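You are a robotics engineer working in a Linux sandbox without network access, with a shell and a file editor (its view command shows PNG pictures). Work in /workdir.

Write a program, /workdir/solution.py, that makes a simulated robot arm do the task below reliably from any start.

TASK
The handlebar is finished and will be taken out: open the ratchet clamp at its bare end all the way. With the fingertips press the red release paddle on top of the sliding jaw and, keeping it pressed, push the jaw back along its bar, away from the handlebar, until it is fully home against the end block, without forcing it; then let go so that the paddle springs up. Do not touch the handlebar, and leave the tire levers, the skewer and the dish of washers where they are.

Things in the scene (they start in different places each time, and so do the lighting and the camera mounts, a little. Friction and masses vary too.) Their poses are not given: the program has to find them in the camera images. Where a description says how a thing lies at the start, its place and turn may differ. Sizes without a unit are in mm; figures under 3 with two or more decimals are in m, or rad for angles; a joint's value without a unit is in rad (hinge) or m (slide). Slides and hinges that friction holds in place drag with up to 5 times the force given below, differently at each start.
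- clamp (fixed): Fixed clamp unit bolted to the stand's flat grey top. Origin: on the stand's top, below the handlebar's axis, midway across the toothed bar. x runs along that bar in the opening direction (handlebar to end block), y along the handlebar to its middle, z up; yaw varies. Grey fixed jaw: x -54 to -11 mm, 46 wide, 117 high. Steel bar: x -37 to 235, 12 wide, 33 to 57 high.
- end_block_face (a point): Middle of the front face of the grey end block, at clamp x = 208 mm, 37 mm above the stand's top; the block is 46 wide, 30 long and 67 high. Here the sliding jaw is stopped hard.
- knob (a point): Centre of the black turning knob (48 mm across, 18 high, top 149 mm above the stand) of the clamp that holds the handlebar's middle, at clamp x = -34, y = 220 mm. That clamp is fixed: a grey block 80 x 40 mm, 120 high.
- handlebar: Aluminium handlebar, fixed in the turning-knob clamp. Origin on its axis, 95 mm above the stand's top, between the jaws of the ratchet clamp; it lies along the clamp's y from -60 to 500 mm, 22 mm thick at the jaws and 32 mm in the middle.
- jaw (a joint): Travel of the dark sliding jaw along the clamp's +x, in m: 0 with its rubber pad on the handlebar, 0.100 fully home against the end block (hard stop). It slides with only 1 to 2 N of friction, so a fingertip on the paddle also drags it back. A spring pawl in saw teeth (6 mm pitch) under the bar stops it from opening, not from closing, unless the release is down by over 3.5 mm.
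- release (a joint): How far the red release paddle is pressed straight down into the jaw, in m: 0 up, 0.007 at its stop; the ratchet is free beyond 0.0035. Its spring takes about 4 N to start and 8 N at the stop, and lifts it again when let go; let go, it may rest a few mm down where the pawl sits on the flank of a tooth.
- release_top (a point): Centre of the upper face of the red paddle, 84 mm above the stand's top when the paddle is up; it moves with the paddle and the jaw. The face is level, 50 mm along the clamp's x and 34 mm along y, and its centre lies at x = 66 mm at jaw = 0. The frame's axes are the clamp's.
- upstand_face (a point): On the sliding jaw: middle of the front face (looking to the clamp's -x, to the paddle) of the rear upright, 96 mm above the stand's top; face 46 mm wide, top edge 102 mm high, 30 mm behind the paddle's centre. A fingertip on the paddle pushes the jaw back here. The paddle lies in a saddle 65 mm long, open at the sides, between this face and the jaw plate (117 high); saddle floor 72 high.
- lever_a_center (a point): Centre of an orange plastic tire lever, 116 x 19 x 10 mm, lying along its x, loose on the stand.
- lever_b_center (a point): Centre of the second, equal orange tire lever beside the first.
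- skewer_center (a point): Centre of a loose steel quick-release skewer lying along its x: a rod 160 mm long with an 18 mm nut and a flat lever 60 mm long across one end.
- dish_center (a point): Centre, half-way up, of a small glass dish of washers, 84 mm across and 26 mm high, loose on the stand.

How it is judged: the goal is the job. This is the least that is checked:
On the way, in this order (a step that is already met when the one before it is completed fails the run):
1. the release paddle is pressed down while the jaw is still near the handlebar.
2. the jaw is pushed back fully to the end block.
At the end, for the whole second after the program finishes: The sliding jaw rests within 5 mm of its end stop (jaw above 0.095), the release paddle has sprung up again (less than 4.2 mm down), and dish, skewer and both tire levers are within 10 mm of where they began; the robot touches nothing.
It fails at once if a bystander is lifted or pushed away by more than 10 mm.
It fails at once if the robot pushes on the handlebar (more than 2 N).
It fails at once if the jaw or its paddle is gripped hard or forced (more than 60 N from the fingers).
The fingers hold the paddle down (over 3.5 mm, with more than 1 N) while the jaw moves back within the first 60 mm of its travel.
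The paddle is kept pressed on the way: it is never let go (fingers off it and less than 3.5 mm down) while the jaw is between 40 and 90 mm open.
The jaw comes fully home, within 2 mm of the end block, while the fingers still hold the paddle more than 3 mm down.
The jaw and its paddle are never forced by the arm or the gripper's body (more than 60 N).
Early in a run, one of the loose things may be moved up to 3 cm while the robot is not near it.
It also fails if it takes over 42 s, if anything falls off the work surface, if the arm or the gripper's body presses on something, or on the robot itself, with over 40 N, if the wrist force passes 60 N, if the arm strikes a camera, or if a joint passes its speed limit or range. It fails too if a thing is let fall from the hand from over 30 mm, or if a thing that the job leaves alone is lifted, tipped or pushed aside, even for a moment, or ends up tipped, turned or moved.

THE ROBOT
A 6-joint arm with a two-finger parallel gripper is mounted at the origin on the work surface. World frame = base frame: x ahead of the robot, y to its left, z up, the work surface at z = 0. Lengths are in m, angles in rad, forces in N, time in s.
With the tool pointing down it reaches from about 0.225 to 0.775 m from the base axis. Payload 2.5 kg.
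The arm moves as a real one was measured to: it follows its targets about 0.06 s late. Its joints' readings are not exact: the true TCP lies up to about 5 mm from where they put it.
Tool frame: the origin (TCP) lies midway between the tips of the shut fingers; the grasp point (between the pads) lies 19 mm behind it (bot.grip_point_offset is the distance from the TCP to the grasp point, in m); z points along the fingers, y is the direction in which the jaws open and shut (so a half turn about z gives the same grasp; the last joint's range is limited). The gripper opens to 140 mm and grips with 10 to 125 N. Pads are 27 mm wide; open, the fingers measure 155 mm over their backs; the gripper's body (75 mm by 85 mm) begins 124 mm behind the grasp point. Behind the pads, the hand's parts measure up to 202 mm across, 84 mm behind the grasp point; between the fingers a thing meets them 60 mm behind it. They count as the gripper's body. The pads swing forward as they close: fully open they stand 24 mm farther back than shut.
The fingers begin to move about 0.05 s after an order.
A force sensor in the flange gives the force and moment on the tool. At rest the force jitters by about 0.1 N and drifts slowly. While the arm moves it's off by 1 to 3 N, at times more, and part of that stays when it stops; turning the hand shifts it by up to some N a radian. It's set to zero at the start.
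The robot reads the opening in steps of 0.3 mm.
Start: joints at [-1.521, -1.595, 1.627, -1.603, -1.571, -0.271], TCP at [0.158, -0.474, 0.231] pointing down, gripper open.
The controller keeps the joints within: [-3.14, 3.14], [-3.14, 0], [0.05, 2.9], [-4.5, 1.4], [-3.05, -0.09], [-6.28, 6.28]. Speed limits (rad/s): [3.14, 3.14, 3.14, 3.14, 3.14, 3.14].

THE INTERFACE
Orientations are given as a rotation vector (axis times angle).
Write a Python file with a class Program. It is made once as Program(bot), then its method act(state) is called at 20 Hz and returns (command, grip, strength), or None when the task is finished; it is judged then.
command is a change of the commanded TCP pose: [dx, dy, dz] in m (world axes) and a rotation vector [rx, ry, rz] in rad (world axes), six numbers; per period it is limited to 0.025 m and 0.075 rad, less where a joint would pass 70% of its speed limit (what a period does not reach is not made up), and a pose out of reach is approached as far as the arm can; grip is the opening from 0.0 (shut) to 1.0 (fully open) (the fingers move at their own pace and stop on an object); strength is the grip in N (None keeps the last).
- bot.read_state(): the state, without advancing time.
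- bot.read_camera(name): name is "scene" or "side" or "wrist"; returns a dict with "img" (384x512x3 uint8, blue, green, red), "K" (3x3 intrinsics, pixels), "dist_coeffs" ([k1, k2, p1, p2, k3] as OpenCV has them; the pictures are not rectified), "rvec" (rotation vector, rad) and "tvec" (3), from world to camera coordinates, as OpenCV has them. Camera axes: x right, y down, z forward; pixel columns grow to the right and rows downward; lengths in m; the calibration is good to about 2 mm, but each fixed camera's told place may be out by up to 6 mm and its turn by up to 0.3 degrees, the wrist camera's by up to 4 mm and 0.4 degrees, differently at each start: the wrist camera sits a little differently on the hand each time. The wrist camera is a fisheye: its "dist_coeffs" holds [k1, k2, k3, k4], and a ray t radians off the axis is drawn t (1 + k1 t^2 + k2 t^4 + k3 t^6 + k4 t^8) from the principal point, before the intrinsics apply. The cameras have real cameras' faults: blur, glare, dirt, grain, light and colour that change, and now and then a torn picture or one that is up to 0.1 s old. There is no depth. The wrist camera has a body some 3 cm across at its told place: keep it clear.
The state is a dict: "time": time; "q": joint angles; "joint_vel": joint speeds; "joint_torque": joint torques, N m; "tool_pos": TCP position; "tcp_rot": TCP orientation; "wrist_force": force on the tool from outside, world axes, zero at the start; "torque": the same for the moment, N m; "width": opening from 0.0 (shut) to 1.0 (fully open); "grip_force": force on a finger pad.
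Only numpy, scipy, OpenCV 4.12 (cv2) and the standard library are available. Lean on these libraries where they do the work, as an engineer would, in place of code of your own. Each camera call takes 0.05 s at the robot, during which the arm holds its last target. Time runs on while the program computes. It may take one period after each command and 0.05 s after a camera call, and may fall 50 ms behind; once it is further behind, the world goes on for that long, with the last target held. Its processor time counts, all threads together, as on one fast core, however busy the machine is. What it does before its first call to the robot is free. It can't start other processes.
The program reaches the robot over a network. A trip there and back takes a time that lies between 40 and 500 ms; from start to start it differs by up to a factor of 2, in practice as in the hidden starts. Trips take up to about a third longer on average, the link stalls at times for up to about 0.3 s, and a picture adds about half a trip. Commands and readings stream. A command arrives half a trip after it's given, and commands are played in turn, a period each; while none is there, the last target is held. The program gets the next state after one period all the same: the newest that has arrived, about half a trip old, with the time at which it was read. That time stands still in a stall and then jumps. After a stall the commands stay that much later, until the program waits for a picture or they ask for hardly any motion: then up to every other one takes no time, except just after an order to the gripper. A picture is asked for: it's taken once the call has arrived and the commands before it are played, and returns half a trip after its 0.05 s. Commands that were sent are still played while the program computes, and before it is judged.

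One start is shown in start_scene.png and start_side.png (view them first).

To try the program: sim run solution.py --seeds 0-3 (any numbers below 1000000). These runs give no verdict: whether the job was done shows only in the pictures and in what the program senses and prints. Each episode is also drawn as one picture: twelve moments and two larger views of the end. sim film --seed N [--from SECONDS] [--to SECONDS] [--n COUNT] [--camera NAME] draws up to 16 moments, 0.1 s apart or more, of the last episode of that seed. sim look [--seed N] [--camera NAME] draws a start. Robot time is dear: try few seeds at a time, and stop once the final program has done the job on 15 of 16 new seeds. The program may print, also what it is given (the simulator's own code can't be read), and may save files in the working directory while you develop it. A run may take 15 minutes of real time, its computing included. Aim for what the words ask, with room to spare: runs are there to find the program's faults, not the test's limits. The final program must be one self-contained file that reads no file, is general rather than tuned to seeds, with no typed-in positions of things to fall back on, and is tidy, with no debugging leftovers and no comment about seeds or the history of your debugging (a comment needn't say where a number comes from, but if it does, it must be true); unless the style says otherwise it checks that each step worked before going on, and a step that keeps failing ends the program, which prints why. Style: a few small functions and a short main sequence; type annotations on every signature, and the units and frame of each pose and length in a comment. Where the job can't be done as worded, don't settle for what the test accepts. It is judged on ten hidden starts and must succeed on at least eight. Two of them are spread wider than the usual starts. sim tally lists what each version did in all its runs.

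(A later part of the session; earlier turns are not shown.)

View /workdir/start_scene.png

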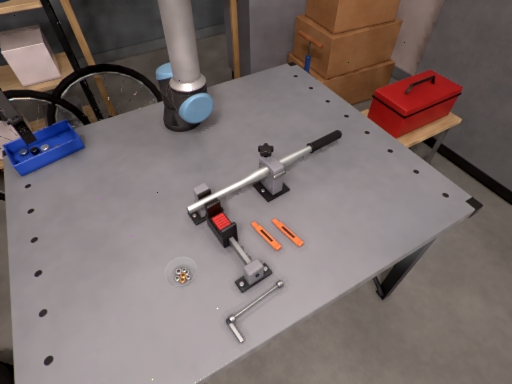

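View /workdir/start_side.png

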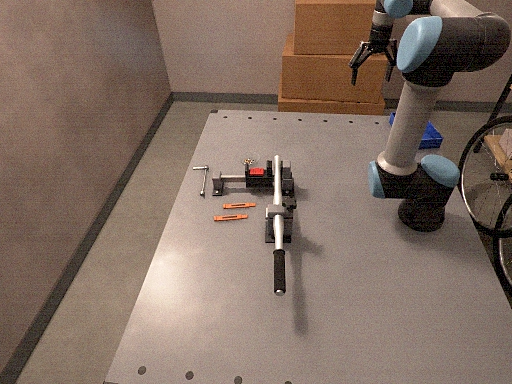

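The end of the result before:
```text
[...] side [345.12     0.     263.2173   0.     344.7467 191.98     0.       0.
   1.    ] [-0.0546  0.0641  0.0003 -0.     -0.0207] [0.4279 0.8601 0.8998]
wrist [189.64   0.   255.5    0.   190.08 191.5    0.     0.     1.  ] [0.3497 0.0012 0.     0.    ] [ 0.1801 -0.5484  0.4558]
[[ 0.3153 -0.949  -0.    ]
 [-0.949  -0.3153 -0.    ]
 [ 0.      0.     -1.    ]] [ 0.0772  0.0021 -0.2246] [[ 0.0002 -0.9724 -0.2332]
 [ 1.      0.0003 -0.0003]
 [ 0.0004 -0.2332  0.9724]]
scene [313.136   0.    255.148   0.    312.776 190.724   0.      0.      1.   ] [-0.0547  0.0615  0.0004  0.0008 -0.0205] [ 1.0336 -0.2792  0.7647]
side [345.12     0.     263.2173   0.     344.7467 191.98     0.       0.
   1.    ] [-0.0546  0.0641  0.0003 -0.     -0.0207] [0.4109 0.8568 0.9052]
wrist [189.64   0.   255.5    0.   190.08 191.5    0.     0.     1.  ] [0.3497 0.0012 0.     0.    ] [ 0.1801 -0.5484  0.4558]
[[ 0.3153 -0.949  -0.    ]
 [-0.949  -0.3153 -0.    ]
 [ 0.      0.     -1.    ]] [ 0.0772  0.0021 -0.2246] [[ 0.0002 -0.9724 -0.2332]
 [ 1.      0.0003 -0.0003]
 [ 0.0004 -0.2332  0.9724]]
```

```bash
cd /workdir; cat > dev1.py <<'E'
import pickle,glob,cv2,numpy as np
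def project(c,P):
    return cv2.projectPoints(P.reshape(-1,1,3).astype(float),np.array(c['rvec']),np.array(c['tvec']),np.array(c['K']),np.array(c['dist_coeffs']))[0].reshape(P.shape[:-1]+(2,))
def red(img):
    b,g,r=cv2.split(cv2.GaussianBlur(img.astype(np.float32),(0,0),1))
    return (r-g-1.5*np.abs(g-b))/(r+g+30)
xs=np.arange(0.1,0.9,.004);ys=np.arange(-.5,.6,.004)
X,Y=np.meshgrid(xs,ys,indexing='ij');P=np.dstack([X,Y,0*X+.084])
rows=[];crops=[]
for f in sorted(glob.glob('data/p0*')):
    d=pickle.load(open(f,'rb'));m=[];o=[]
    for n in('scene','side'):
        uv=project(d[n],P).astype(np.float32)
        m.append(cv2.GaussianBlur(np.clip(cv2.remap(red(d[n]['img']),uv,None,1),0,1),(0,0),2.5));o.append(cv2.remap(d[n]['img'],uv,None,1))
    s=np.sqrt(m[0]*m[1]);i=np.unravel_index(s.argmax(),s.shape);s2=s.copy();s2[np.linalg.norm(P-P[i],axis=2)<.06]=0
    print(f,P[i],s.max(),s2.max(),m[0][i],m[1][i])
    rows.append(np.hstack(o+[cv2.cvtColor(np.clip(s*600,0,255).astype(np.uint8),8)]))
    for n in('scene','side'):
        u=project(d[n],P[i]);crops.append(cv2.resize(cv2.getRectSubPix(d[n]['img'],(120,120),tuple(u)),None,fx=4,fy=4,interpolation=2))
cv2.imwrite('m.png',np.vstack([np.hstack(rows[i:i+2]) for i in range(0,8,2)]))
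cv2.imwrite('m2.png',np.vstack([np.hstack(crops[i:i+4]) for i in range(0,16,4)]))
E
python3 dev1.py
```

View /workdir/m.png

View /workdir/m2.png

```text
data/p0_65409345.pkl [ 0.504 -0.06   0.084] 0.30235085 0.008232177 0.30921397 0.29564005
data/p0_65773688.pkl [0.56  0.136 0.084] 0.2801741 0.112288676 0.2420852 0.32425582
data/p0_66127957.pkl [0.528 0.036 0.084] 0.07555651 0.0069597624 0.023313714 0.24486814
data/p0_75840545.pkl [ 0.556 -0.048  0.084] 0.25976026 0.03588408 0.18714038 0.36056027
data/p0_76042638.pkl [ 0.488 -0.16   0.084] 0.3438692 0.113044575 0.34080422 0.3469618
data/p0_78572130.pkl [ 0.568 -0.072  0.084] 0.36381438 0.01266089 0.3792659 0.34899238
data/p0_80847312.pkl [ 0.556 -0.048  0.084] 0.2823045 0.04155206 0.24273145 0.32832927
data/p0_89968607.pkl [0.496 0.14  0.084] 0.3144206 0.008332128 0.35160187 0.2811712
```

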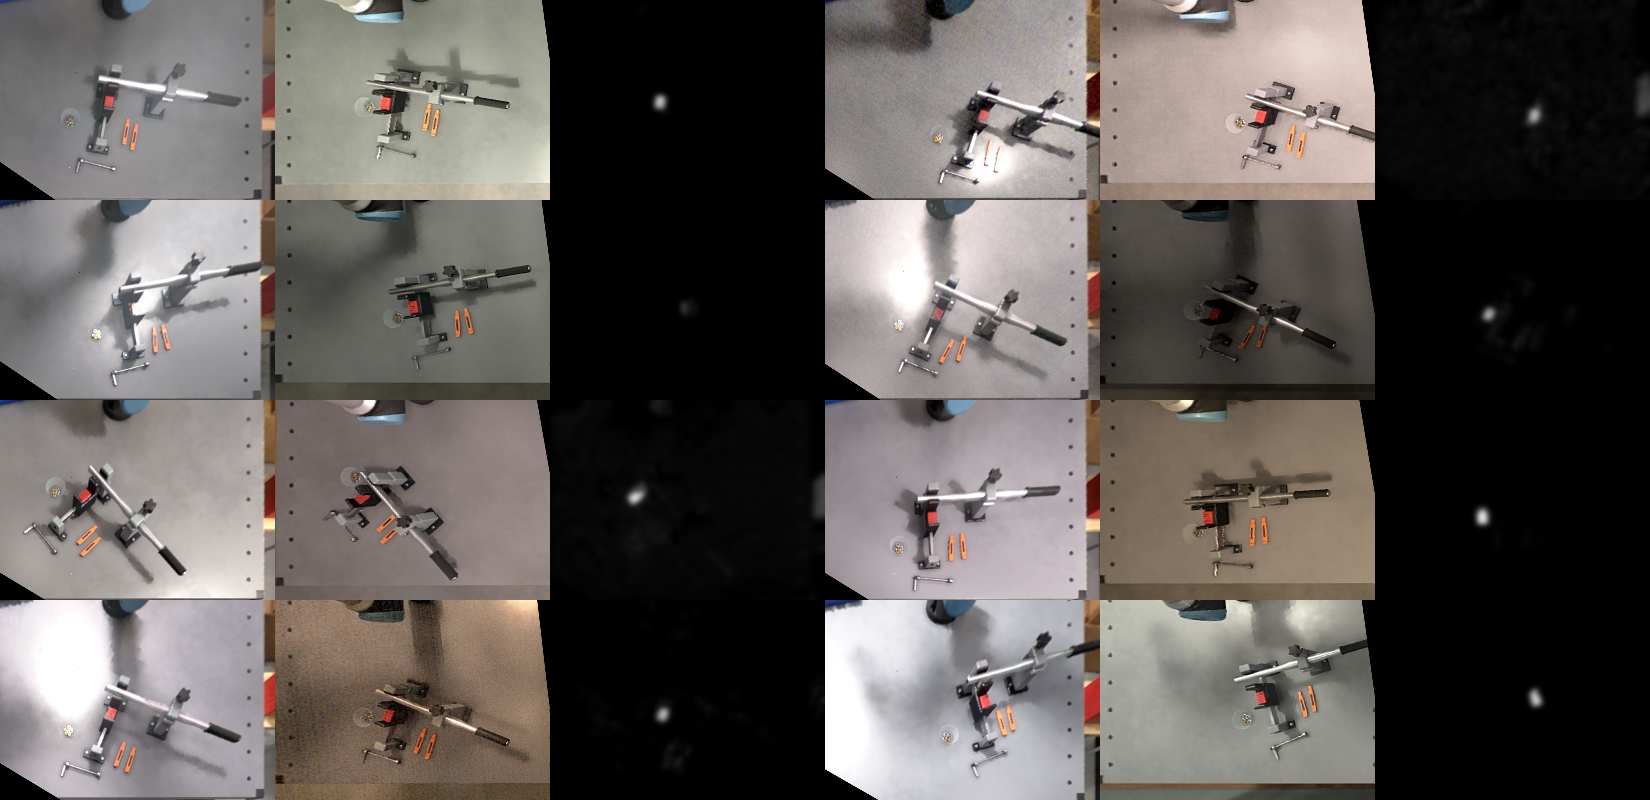

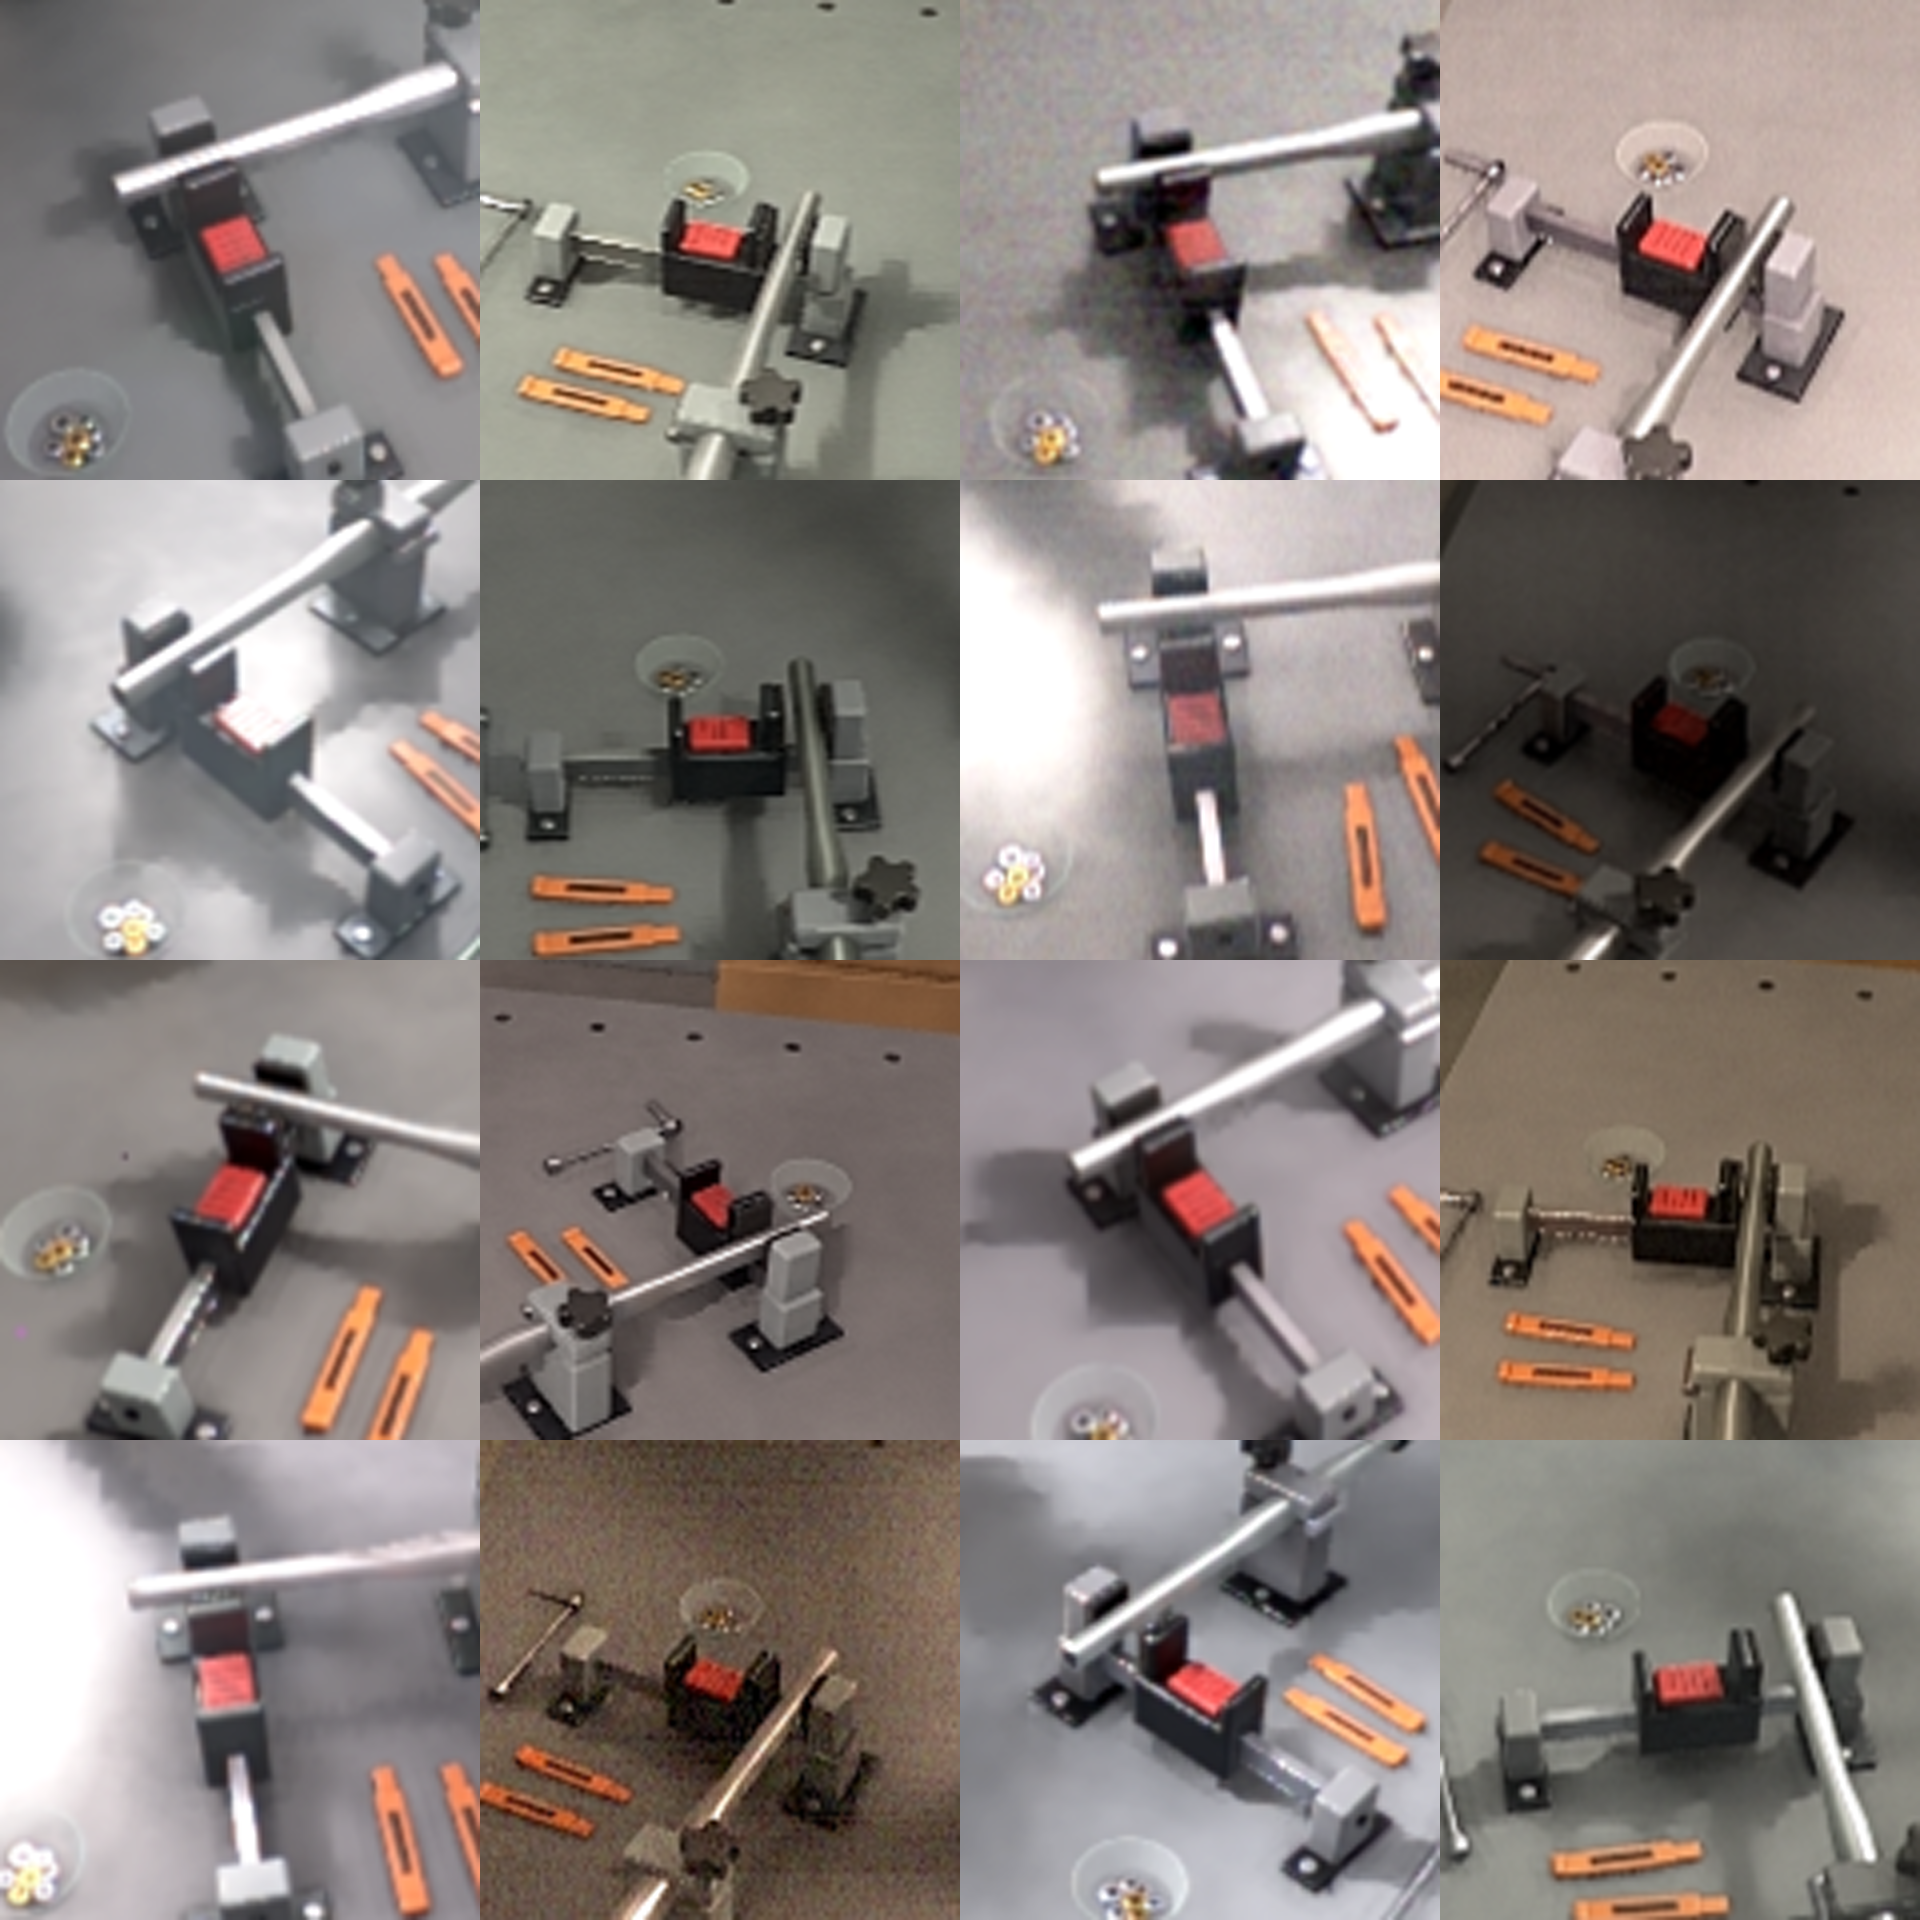

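```bash
cd /workdir; cat > vis.py <<'E'
from __future__ import annotations

from itertools import product
from typing import Any, Generator

import cv2
import numpy as np
from scipy import ndimage, optimize
from scipy.spatial.transform import Rotation

Array = np.ndarray

PADDLE = np.array([0.066, 0.0, 0.084])
TRAVEL = 0.100
FIXED_BOXES = 1e-3 * np.array([
    [[-54, -23, 6], [-17, 23, 117]],    # fixed jaw
    [[-37, -6, 33], [235, 6, 57]],      # toothed bar
    [[208, -23, 6], [238, 23, 67]],     # end block
])
JAW_BOXES = 1e-3 * np.array([
    [[19, -23, 20], [108, 23, 72]],     # body
    [[19, -23, 72], [31, 23, 117]],     # jaw plate
    [[96, -23, 72], [108, 23, 102]],    # rear upright
    [[41, -17, 72], [91, 17, 84]],      # paddle
])
HANDLEBAR_Z = 0.095
HANDLEBAR_RUNS = [(-0.058, 0.10, 0.011), (0.33, 0.39, 0.011), (0.40, 0.495, 0.015)]
EDGE_STEP = 0.005


class View:
    """One picture with its calibration."""

    def __init__(self, shot: dict[str, Any]) -> None:
        self.img = shot["img"].astype(np.float32)
        self.calib = [np.asarray(shot[k], float) for k in ("rvec", "tvec", "K", "dist_coeffs")]
        self.eye = -Rotation.from_rotvec(self.calib[0]).inv().apply(self.calib[1])  # m, world
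        shade = np.log(cv2.GaussianBlur(self.img, (0, 0), 0.8) + 25)
        self.slopes = [cv2.Sobel(shade, -1, *order, scale=1 / 8) for order in ((1, 0), (0, 1))]

    def project(self, points: Array) -> Array:
        lens = cv2.fisheye if self.calib[3].size == 4 else cv2
        pixels = lens.projectPoints(np.ascontiguousarray(points).reshape(-1, 1, 3), *self.calib)[0]
        return pixels.reshape(*points.shape[:-1], 2).astype(np.float32)

    def edge_support(self, points: Array, tangents: Array) -> Array:
        pixels = self.project(points)
        along = self.project(points + 0.002 * tangents) - pixels
        along /= np.linalg.norm(along, axis=1, keepdims=True) + 1e-9
        du, dv = (cv2.remap(s, pixels[None], None, cv2.INTER_CUBIC)[0] for s in self.slopes)
        across = np.linalg.norm(du * along[:, 1:] - dv * along[:, :1], axis=1)
        askew = np.linalg.norm(du * along[:, :1] + dv * along[:, 1:], axis=1)
        return (across - askew) / (across + askew + 0.15)

    def redness(self, points: Array) -> Array:
        b, g, r = cv2.split(cv2.GaussianBlur(self.img, (0, 0), 1.0))
        red = (r - g - 1.5 * np.abs(g - b)) / (r + g + 30)
        return cv2.remap(np.maximum(red, 0), self.project(points), None, cv2.INTER_LINEAR)


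def turn(yaw: float) -> Rotation:
    return Rotation.from_rotvec([0.0, 0.0, yaw])


def to_world(pose: Array, points: Array) -> Array:
    return turn(pose[2]).apply(points - PADDLE) + [pose[0], pose[1], PADDLE[2]]


def box_edges(boxes: Array) -> tuple[Array, Array]:
    points, tangents = [], []
    for box, axis, i, j in product(boxes, range(3), (0, 1), (0, 1)):
        for s in np.arange(box[0, axis] + EDGE_STEP / 2, box[1, axis] - 0.001, EDGE_STEP):
            p=[s, box[i, (axis + 1) % 3], box[j, (axis + 2) % 3]]
            points.append(p[-axis:]+p[:-axis])
            tangents.append(axis)
    return np.array(points), np.eye(3)[tangents]


def in_sight(points: Array, eye: Array, boxes: Array) -> Array:
    rays = eye - points
    rays /= np.linalg.norm(rays, axis=1, keepdims=True)
    cuts = (boxes[:, :, None] - points) / (rays + 1e-12)
    enter, leave = cuts.min(1).max(-1), cuts.max(1).min(-1)
    return ~(leave - np.maximum(enter, 0) > 1e-4).any(0)

BOXES = np.vstack([FIXED_BOXES, JAW_BOXES])
EDGES = box_edges(BOXES)

def outline(view: View, pose: Array) -> tuple[Array, Array]:
    eye = turn(-pose[2]).apply(view.eye - to_world(pose, np.zeros(3)))
    points, tangents = [EDGES[0]], [EDGES[1]]
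    rim = np.cross(eye - [0, 0, HANDLEBAR_Z], [0, 1, 0])
    rim /= np.linalg.norm(rim)
    for (start, stop, radius), side in product(HANDLEBAR_RUNS, (-1, 1)):
        ys = np.arange(start, stop, EDGE_STEP)
        points.append(np.outer(ys, [0, 1, 0]) + [0, 0, HANDLEBAR_Z] + side * radius * rim)
        tangents.append(np.tile([0.0, 1.0, 0.0], (len(ys), 1)))
    points, tangents = np.vstack(points), np.vstack(tangents)
    seen = in_sight(points, eye, BOXES)
    return points[seen], tangents[seen]


def match(view, pose, edges) -> float:
    return float(view.edge_support(to_world(pose, edges[0]), turn(pose[2]).apply(edges[1])).mean())


def refine(view, pose):
    edges = outline(view, pose)
    unit = np.array([0.004, 0.004, 0.02])
    cost = lambda d: -match(view, pose + d * unit, edges)
    start = min(np.array(list(product((-2,-1,0,1,2),(-2,-1,0,1,2),(-1,0,1)))), key=cost)
    fit = optimize.minimize(cost, start, method="Nelder-Mead", options=dict(initial_simplex=start + 0.5*np.eye(4, 3), xatol=0.03, fatol=1e-3))
    return pose + fit.x * unit, -fit.fun


def red_spots(views):
    x, y = np.mgrid[0.2:0.85:0.005, -0.5:0.5:0.005]
    grid = np.dstack([x, y, np.full_like(x, PADDLE[2])])
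    red = sum(v.redness(grid) for v in views)
    spot = ndimage.gaussian_filter(red, 2) - ndimage.gaussian_filter(red, 6)
    peaks = spot == ndimage.maximum_filter(spot, 13)
    o=np.argsort(-spot[peaks])[:3]
    print(spot[peaks][o])
    return grid[peaks][o, :2]

def coarse(views,spot):
    poses=[np.array([*spot,a]) for a in np.radians(np.arange(-180,180,2))]
    sc=[sum(match(v,p,outline(v,p)) for v in views) for p in poses]
    return poses[np.argmax(sc)],np.array(sc)
E
cat > dev2.py <<'E'
from vis import *
import pickle,glob,time
np.set_printoptions(precision=4,suppress=True,linewidth=200)
def draw(v,p,sz=200,k=3):
    c=v.project(to_world(p,np.array([[.06,.1,.08]])))[0]
    im=cv2.resize(cv2.getRectSubPix(v.img.astype(np.uint8),(sz,sz),tuple(map(float,c))),None,fx=k,fy=k,interpolation=2)
    for u in v.project(to_world(p,outline(v,p)[0])):
        cv2.circle(im,tuple(np.round((u-c)*k+(sz*k-1)/2).astype(int)),1,(0,255,0),-1)
    return im
if __name__=='__main__':
  out=[]
  for f in sorted(glob.glob('data/p0*')):
    d=pickle.load(open(f,'rb'));t=time.process_time();V=[View(d[n]) for n in('scene','side')]
    for i,s in enumerate(red_spots(V)[:2]):
        p,sc=coarse(V,s);r=[refine(v,p) for v in V]
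        print(p,sc.max(),sc[np.abs(np.arange(180)-sc.argmax())>4].max(),r,time.process_time()-t)
        if i==0: out+=[draw(v,q[0],160) for v,q in zip(V,r)]
  cv2.imwrite('m2.png',np.vstack([np.hstack(out[i:i+4]) for i in range(0,16,4)]))
E
python3 dev2.py
```

View /workdir/m2.png

```text
[0.4002 0.0262 0.0245]
[ 0.505  -0.06   -0.1745] 0.4371868073940277 0.2462884671986103 [(array([ 0.5018, -0.0643, -0.1617]), np.float64(0.2801021337509155)), (array([ 0.5066, -0.0617, -0.1553]), np.float64(0.29600200057029724))] 0.6554506019999999
[0.63   0.04   1.1519] 0.05544619634747505 0.04630991071462631 [(array([0.6348, 0.0391, 1.1481]), np.float64(0.0524272546172142)), (array([0.6282, 0.0306, 1.1271]), np.float64(0.042699262499809265))] 1.279345598
[0.3233 0.0234 0.023 ]
[ 0.56    0.135  -0.3142] 0.5651503503322601 0.23507925868034363 [(array([ 0.561 ,  0.1347, -0.3143]), np.float64(0.2615131735801697)), (array([ 0.5607,  0.1362, -0.3113]), np.float64(0.3165937066078186))] 0.564710244
[0.69   0.19   2.4435] 0.06612484157085419 0.03957528551109135 [(array([0.6876, 0.1889, 2.463 ]), np.float64(0.026308732107281685)), (array([0.6904, 0.1909, 2.4484]), np.float64(0.046915020793676376))] 1.1109994699999999
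[0.2489 0.0294 0.0259]
[0.53   0.055  0.2094] 0.26232099533081055 0.18067535012960434 [(array([0.5329, 0.0425, 0.1898]), np.float64(0.22021442651748657)), (array([0.5265, 0.048 , 0.1807]), np.float64(0.2647464871406555))] 0.5672676740000004
[0.685  0.17   1.8151] 0.07477212324738503 0.07139701396226883 [(array([0.6897, 0.1588, 1.7889]), np.float64(0.04067164286971092)), (array([0.6894, 0.1619, 1.7997]), np.float64(0.060261670500040054))] 1.1010947349999998
[0.3512 0.0357 0.0249]
[ 0.555  -0.045  -0.4538] 0.2916354089975357 0.16020125895738602 [(array([ 0.5561, -0.0512, -0.4382]), np.float64(0.2508808374404907)), (array([ 0.5551, -0.0522, -0.4377]), np.float64(0.1459597945213318))] 0.5391380839999993
[0.65   0.085  2.4435] 0.03987487871199846 0.034757427871227264 [(array([0.6512, 0.0876, 2.4326]), np.float64(0.03225379064679146)), (array([0.6422, 0.0937, 2.4154]), np.float64(0.03678958863019943))] 1.0688994839999992
[0.3975 0.0317 0.0248]
[ 0.49   -0.165  -0.8029] 0.30049335956573486 0.1359347142279148 [(array([ 0.4794, -0.1633, -0.8184]), np.float64(0.23753446340560913)), (array([ 0.4821, -0.1497, -0.8391]), np.float64(0.22771812975406647))] 0.5696250050000007
[ 0.64   -0.045  -1.0123] 0.030789432115852833 0.029382289736531675 [(array([ 0.6366, -0.0373, -0.9873]), np.float64(0.002227440010756254)), (array([ 0.6298, -0.0306, -1.0219]), np.float64(0.0654032900929451))] 1.1386480510000005
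[0.4575 0.0399 0.0334]
[ 0.57   -0.07    0.0698] 0.49553637206554413 0.29773184657096863 [(array([ 0.5699, -0.0734,  0.0687]), np.float64(0.3089856505393982)), (array([ 0.5671, -0.0727,  0.0679]), np.float64(0.3043021559715271))] 0.5801007690000004
[0.69   0.     1.0821] 0.05714899301528931 0.04330592229962349 [(array([0.6837, 0.0037, 1.1365]), np.float64(0.04059649631381035)), (array([0.6871, 0.0012, 1.1421]), np.float64(0.03197408840060234))] 1.1785051850000006
[0.3603 0.0535 0.0522]
[ 0.555  -0.05   -0.3491] 0.3319356292486191 0.18125971406698227 [(array([ 0.5527, -0.0585, -0.3468]), np.float64(0.29075396060943604)), (array([ 0.5499, -0.0434, -0.3776]), np.float64(0.21836446225643158))] 0.6072879609999999
[0.75   0.015  2.4086] 0.04275073576718569 0.03868093341588974 [(array([0.7457, 0.0173, 2.4379]), np.float64(0.03574233874678612)), (array([0.7501, 0.0104, 2.3981]), np.float64(0.026454458013176918))] 1.2098428669999999
[0.4027 0.0218 0.0066]
[0.495  0.14   0.2793] 0.2735164165496826 0.18267665058374405 [(array([0.4857, 0.1366, 0.2805]), np.float64(0.19503162801265717)), (array([0.4877, 0.1392, 0.2593]), np.float64(0.21534417569637299))] 0.6045135750000004
[ 0.57    0.245  -2.9322] 0.057822151109576225 0.02400891645811498 [(array([ 0.5747,  0.2434, -2.9329]), np.float64(0.031106408685445786)), (array([ 0.5824,  0.2503, -2.9519]), np.float64(0.09256017208099365))] 1.1988984249999994
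```

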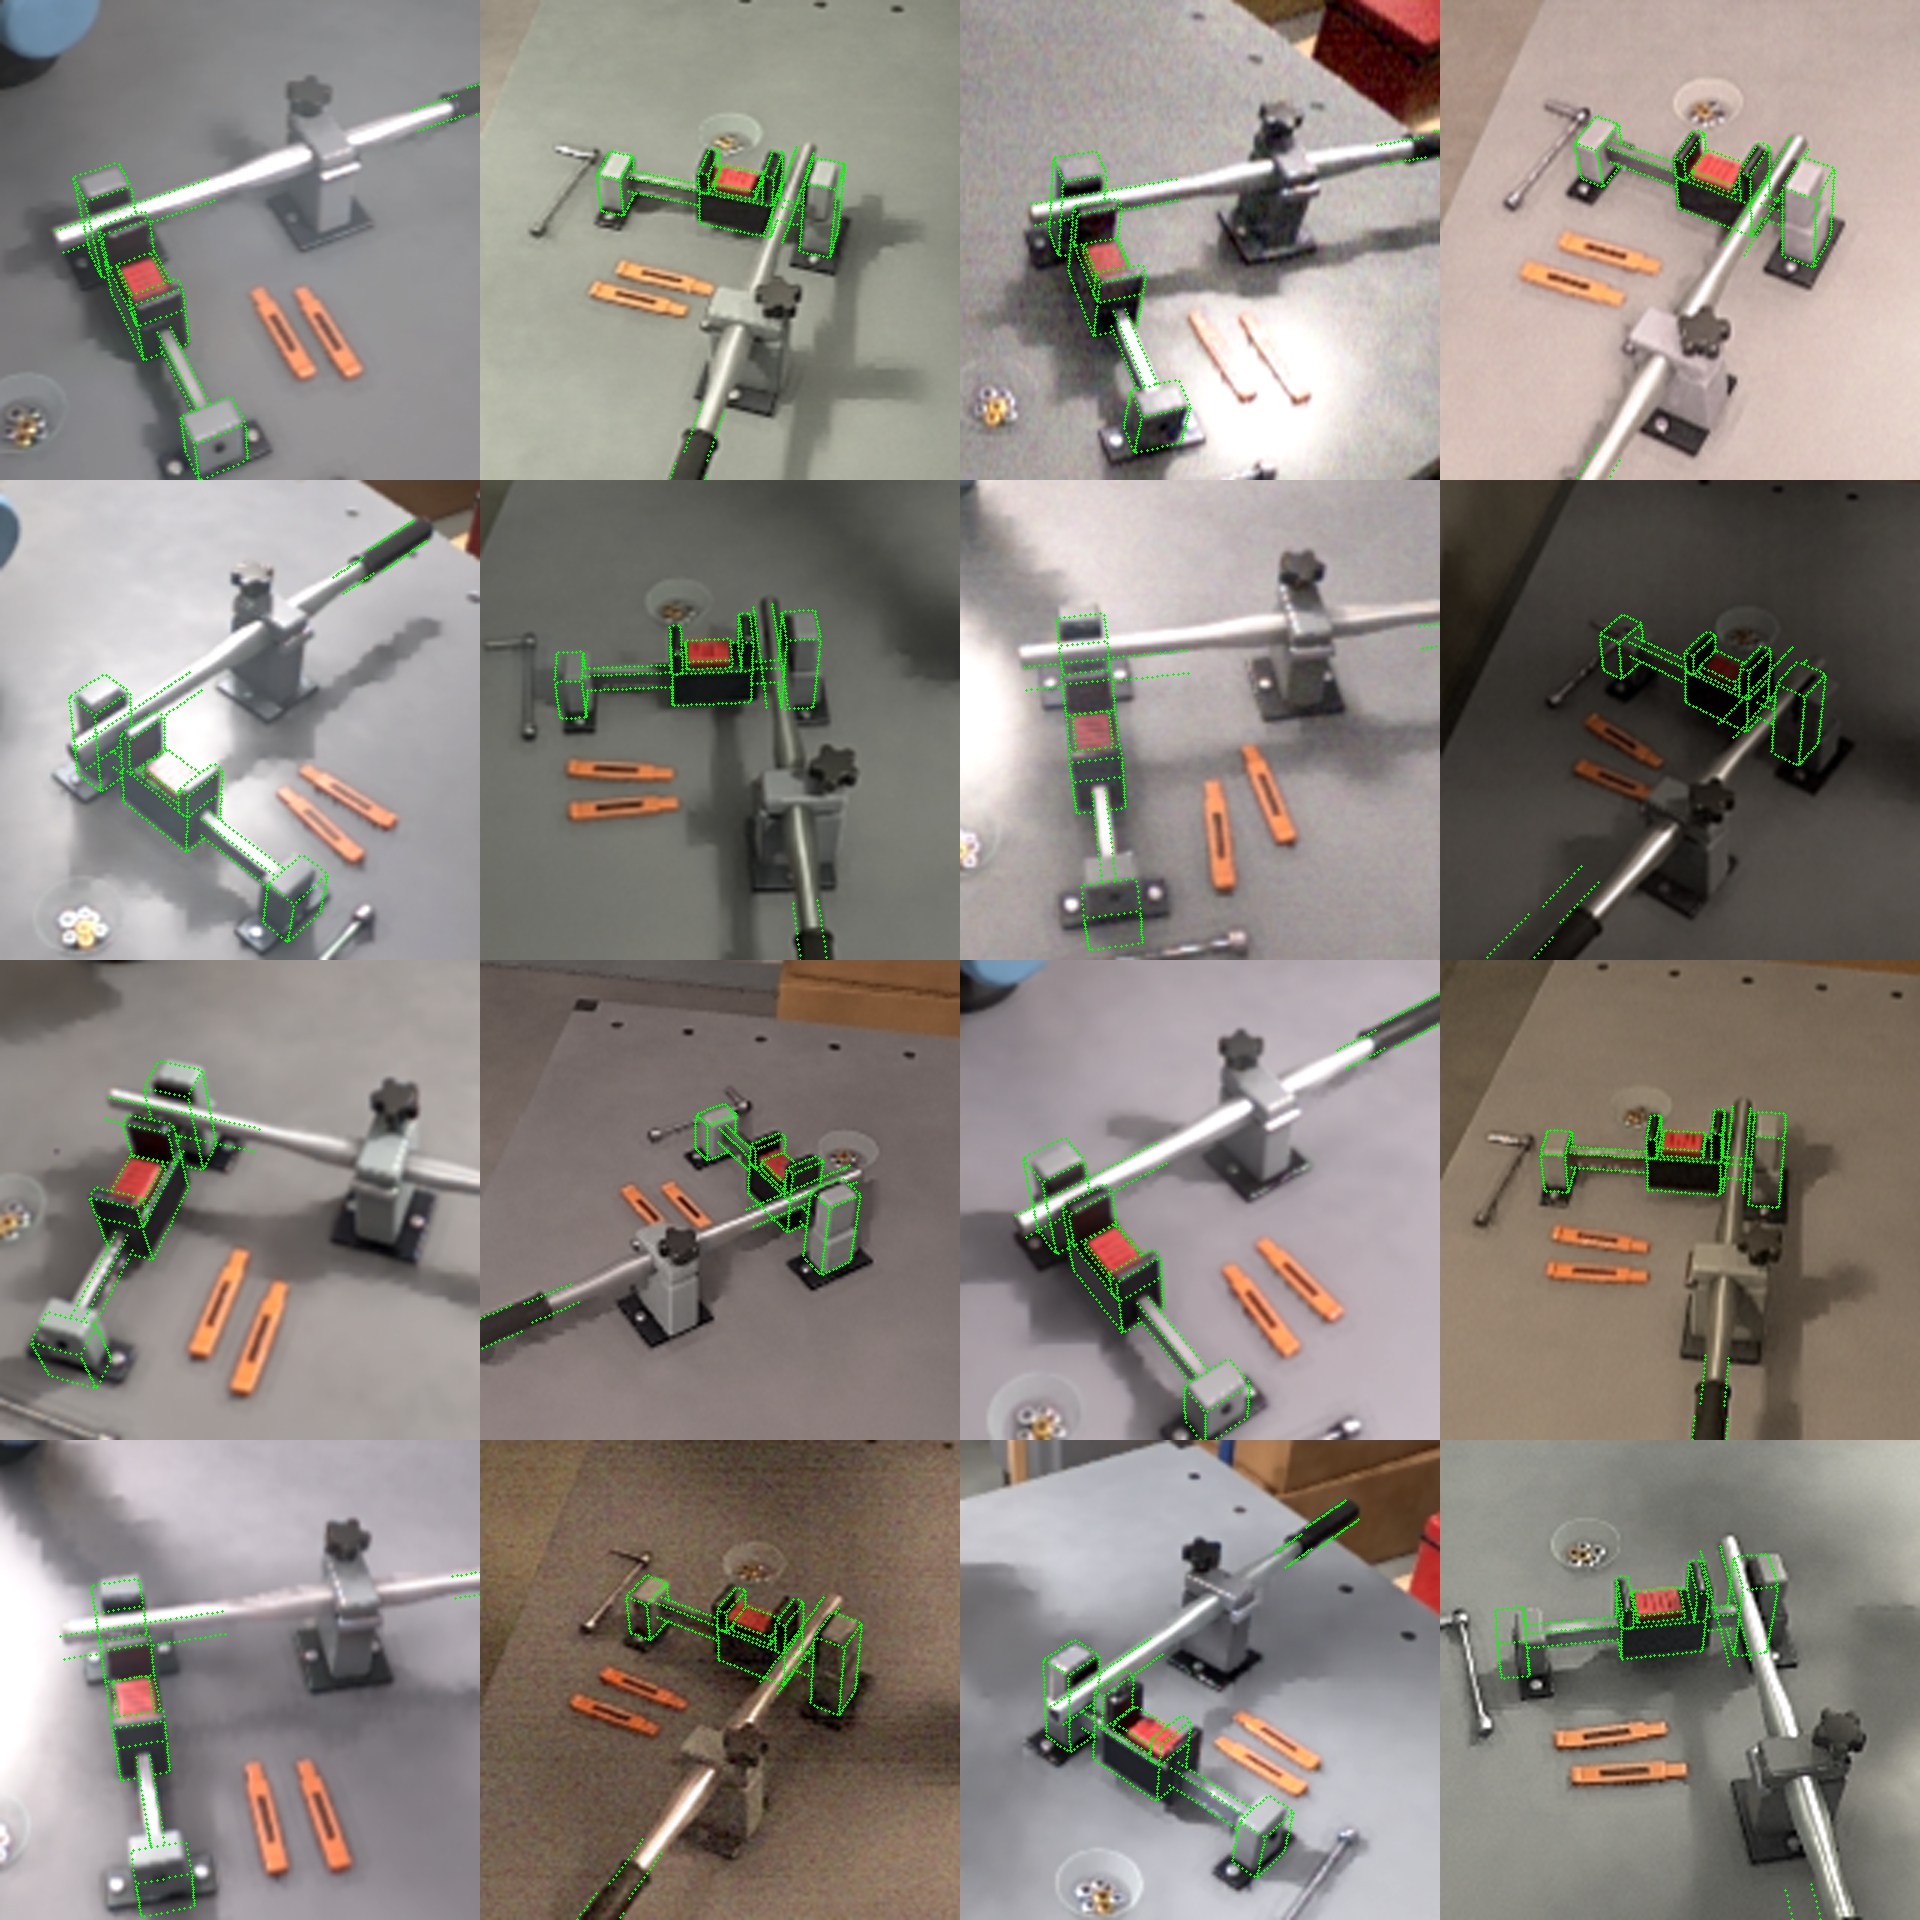

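```bash
cd /workdir; cp vis.py probe1.py; cat >> probe1.py <<'E'
import pickle
class Program:
    def __init__(s,bot):
        s.bot=bot;s.st=bot.read_state();s.p=np.array(s.st['tool_pos']);s.r=Rotation.from_rotvec(s.st['tcp_rot']);s.g=s.run()
    def act(s,st):
        s.st=st;return next(s.g,None)
    def move(s,p,r,v):
        d=np.r_[p-s.p,(r*s.r.inv()).as_rotvec()];n=int(max(np.linalg.norm(d[:3])/v,np.linalg.norm(d[3:])/.8,.4)*20)+1
        for w in np.diff((1-np.cos(np.linspace(0,np.pi,n+1)))/2): yield d*w,0.,40
        s.p,s.r=p,r
        for i in range(8): yield np.zeros(6),0.,40
    def run(s):
        d={n:s.bot.read_camera(n) for n in('scene','side')};V=[View(c) for c in d.values()]
        p,_=coarse(V,red_spots(V)[0]);r=turn(p[2])*Rotation.from_rotvec([np.pi,0,0]);d['p']=p;d['w']=[]
        for q in([.02,0,.21],[.02,0,.15]):
            yield from s.move(to_world(p,np.array(q)),r,.25)
            d['w'].append(s.bot.read_camera('wrist'));st=s.bot.read_state();print(st['time'],st['tool_pos']-s.p,st['wrist_force'],st['width'],st['grip_force'])
        pickle.dump(d,open(f'data/p1_{int(d["scene"]["img"].sum())}.pkl','wb'))
E
sim run probe1.py --seeds 1-2;sim run probe1.py --seeds 6-8
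cat > dev3.py <<'E'
from dev2 import *
o=[];o2=[]
for f in sorted(glob.glob('data/p1*')):
    d=pickle.load(open(f,'rb'));o.append(np.vstack([w['img'] for w in d['w']]));print(f)
cv2.imwrite('m.png',np.hstack(o))
E
python3 dev3.py
```

View /workdir/m.png

```text
seed 1: ran (6.21 s, 0.5 s of it while the program computed)
  peaks (forces smoothed over 0.04 s; joint_speed as a share of its limit): {'wrist_N': 1.68, 'joint_speed': 0.32}
  printed:
    [0.24887472 0.02935469 0.02594707]
    3.8583 [-4.93862294e-06  4.03715045e-06 -8.95041642e-06] [1.43998425 7.01593744 0.06037476] 0.0 0.0
    4.8833 [ 3.09363335e-06 -3.18605084e-06  3.28390615e-06] [ 1.16248141  5.90001378 -0.48238909] 0.0 0.0
seed 2: ran (5.62 s, 0.52 s of it while the program computed)
  peaks (forces smoothed over 0.04 s; joint_speed as a share of its limit): {'wrist_N': 1.66, 'joint_speed': 0.28}
  printed:
    [0.39751473 0.03165511 0.02481336]
    3.2833 [-1.59322910e-06  7.02719335e-06 -1.24725517e-06] [-0.00964838  0.0773162  -0.69347875] 0.0 0.0
    4.2833 [-8.77028544e-06 -6.30767518e-06 -2.56125622e-06] [0.79896298 0.17626451 0.70746504] 0.0 0.0
seed 1 drawn, picture: /workdir/pics/film_10_1.png
seed 2 drawn, picture: /workdir/pics/film_10_2.png
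2 run
seed 6: ran (6.19 s, 0.47 s of it while the program computed)
  peaks (forces smoothed over 0.04 s; joint_speed as a share of its limit): {'wrist_N': 1.69, 'joint_speed': 0.3}
  printed:
    [0.35118622 0.03565959 0.02491628]
    3.7667 [ 1.58503155e-05  8.96276544e-06 -3.82609211e-07] [-3.5395091  -0.35982694  0.33571784] 0.0 0.0
    4.85 [ 6.87458714e-06  3.67236541e-06 -6.04874829e-06] [-3.78185421 -0.81816486 -0.09203679] 0.0 0.0
seed 7: ran (5.96 s, 0.42 s of it while the program computed)
  peaks (forces smoothed over 0.04 s; joint_speed as a share of its limit): {'wrist_N': 3.94, 'joint_speed': 0.3}
  printed:
    [0.40021366 0.02617857 0.02446394]
    3.5417 [ 3.81261077e-06  2.30187422e-06 -2.03166901e-07] [-1.86477628  1.01204585  0.01184208] 0.0 0.0
    4.5917 [-3.36034438e-07  8.58033299e-06 -3.98500932e-06] [-2.51002834  0.55004123  0.09027464] 0.0 0.0
seed 8: ran (6.37 s, 0.43 s of it while the program computed)
  peaks (forces smoothed over 0.04 s; joint_speed as a share of its limit): {'wrist_N': 5.49, 'joint_speed': 0.36}
  printed:
    [0.40270975 0.02182468 0.00659808]
    4.0 [-4.07143748e-06  1.30142408e-05 -1.03922734e-05] [ 7.52805567  2.04781119 -0.26855486] 0.0 0.0
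    5.0417 [-2.29153008e-06  1.17280082e-05  1.05275438e-06] [7.15064944 2.05211    0.24983998] 0.0 0.0
seed 6 drawn, picture: /workdir/pics/film_13_6.png
seed 7 drawn, picture: /workdir/pics/film_13_7.png
seed 8 drawn, picture: /workdir/pics/film_13_8.png
3 run
data/p1_65409345.pkl
data/p1_66127957.pkl
data/p1_75840545.pkl
data/p1_76042638.pkl
data/p1_89968607.pkl
```

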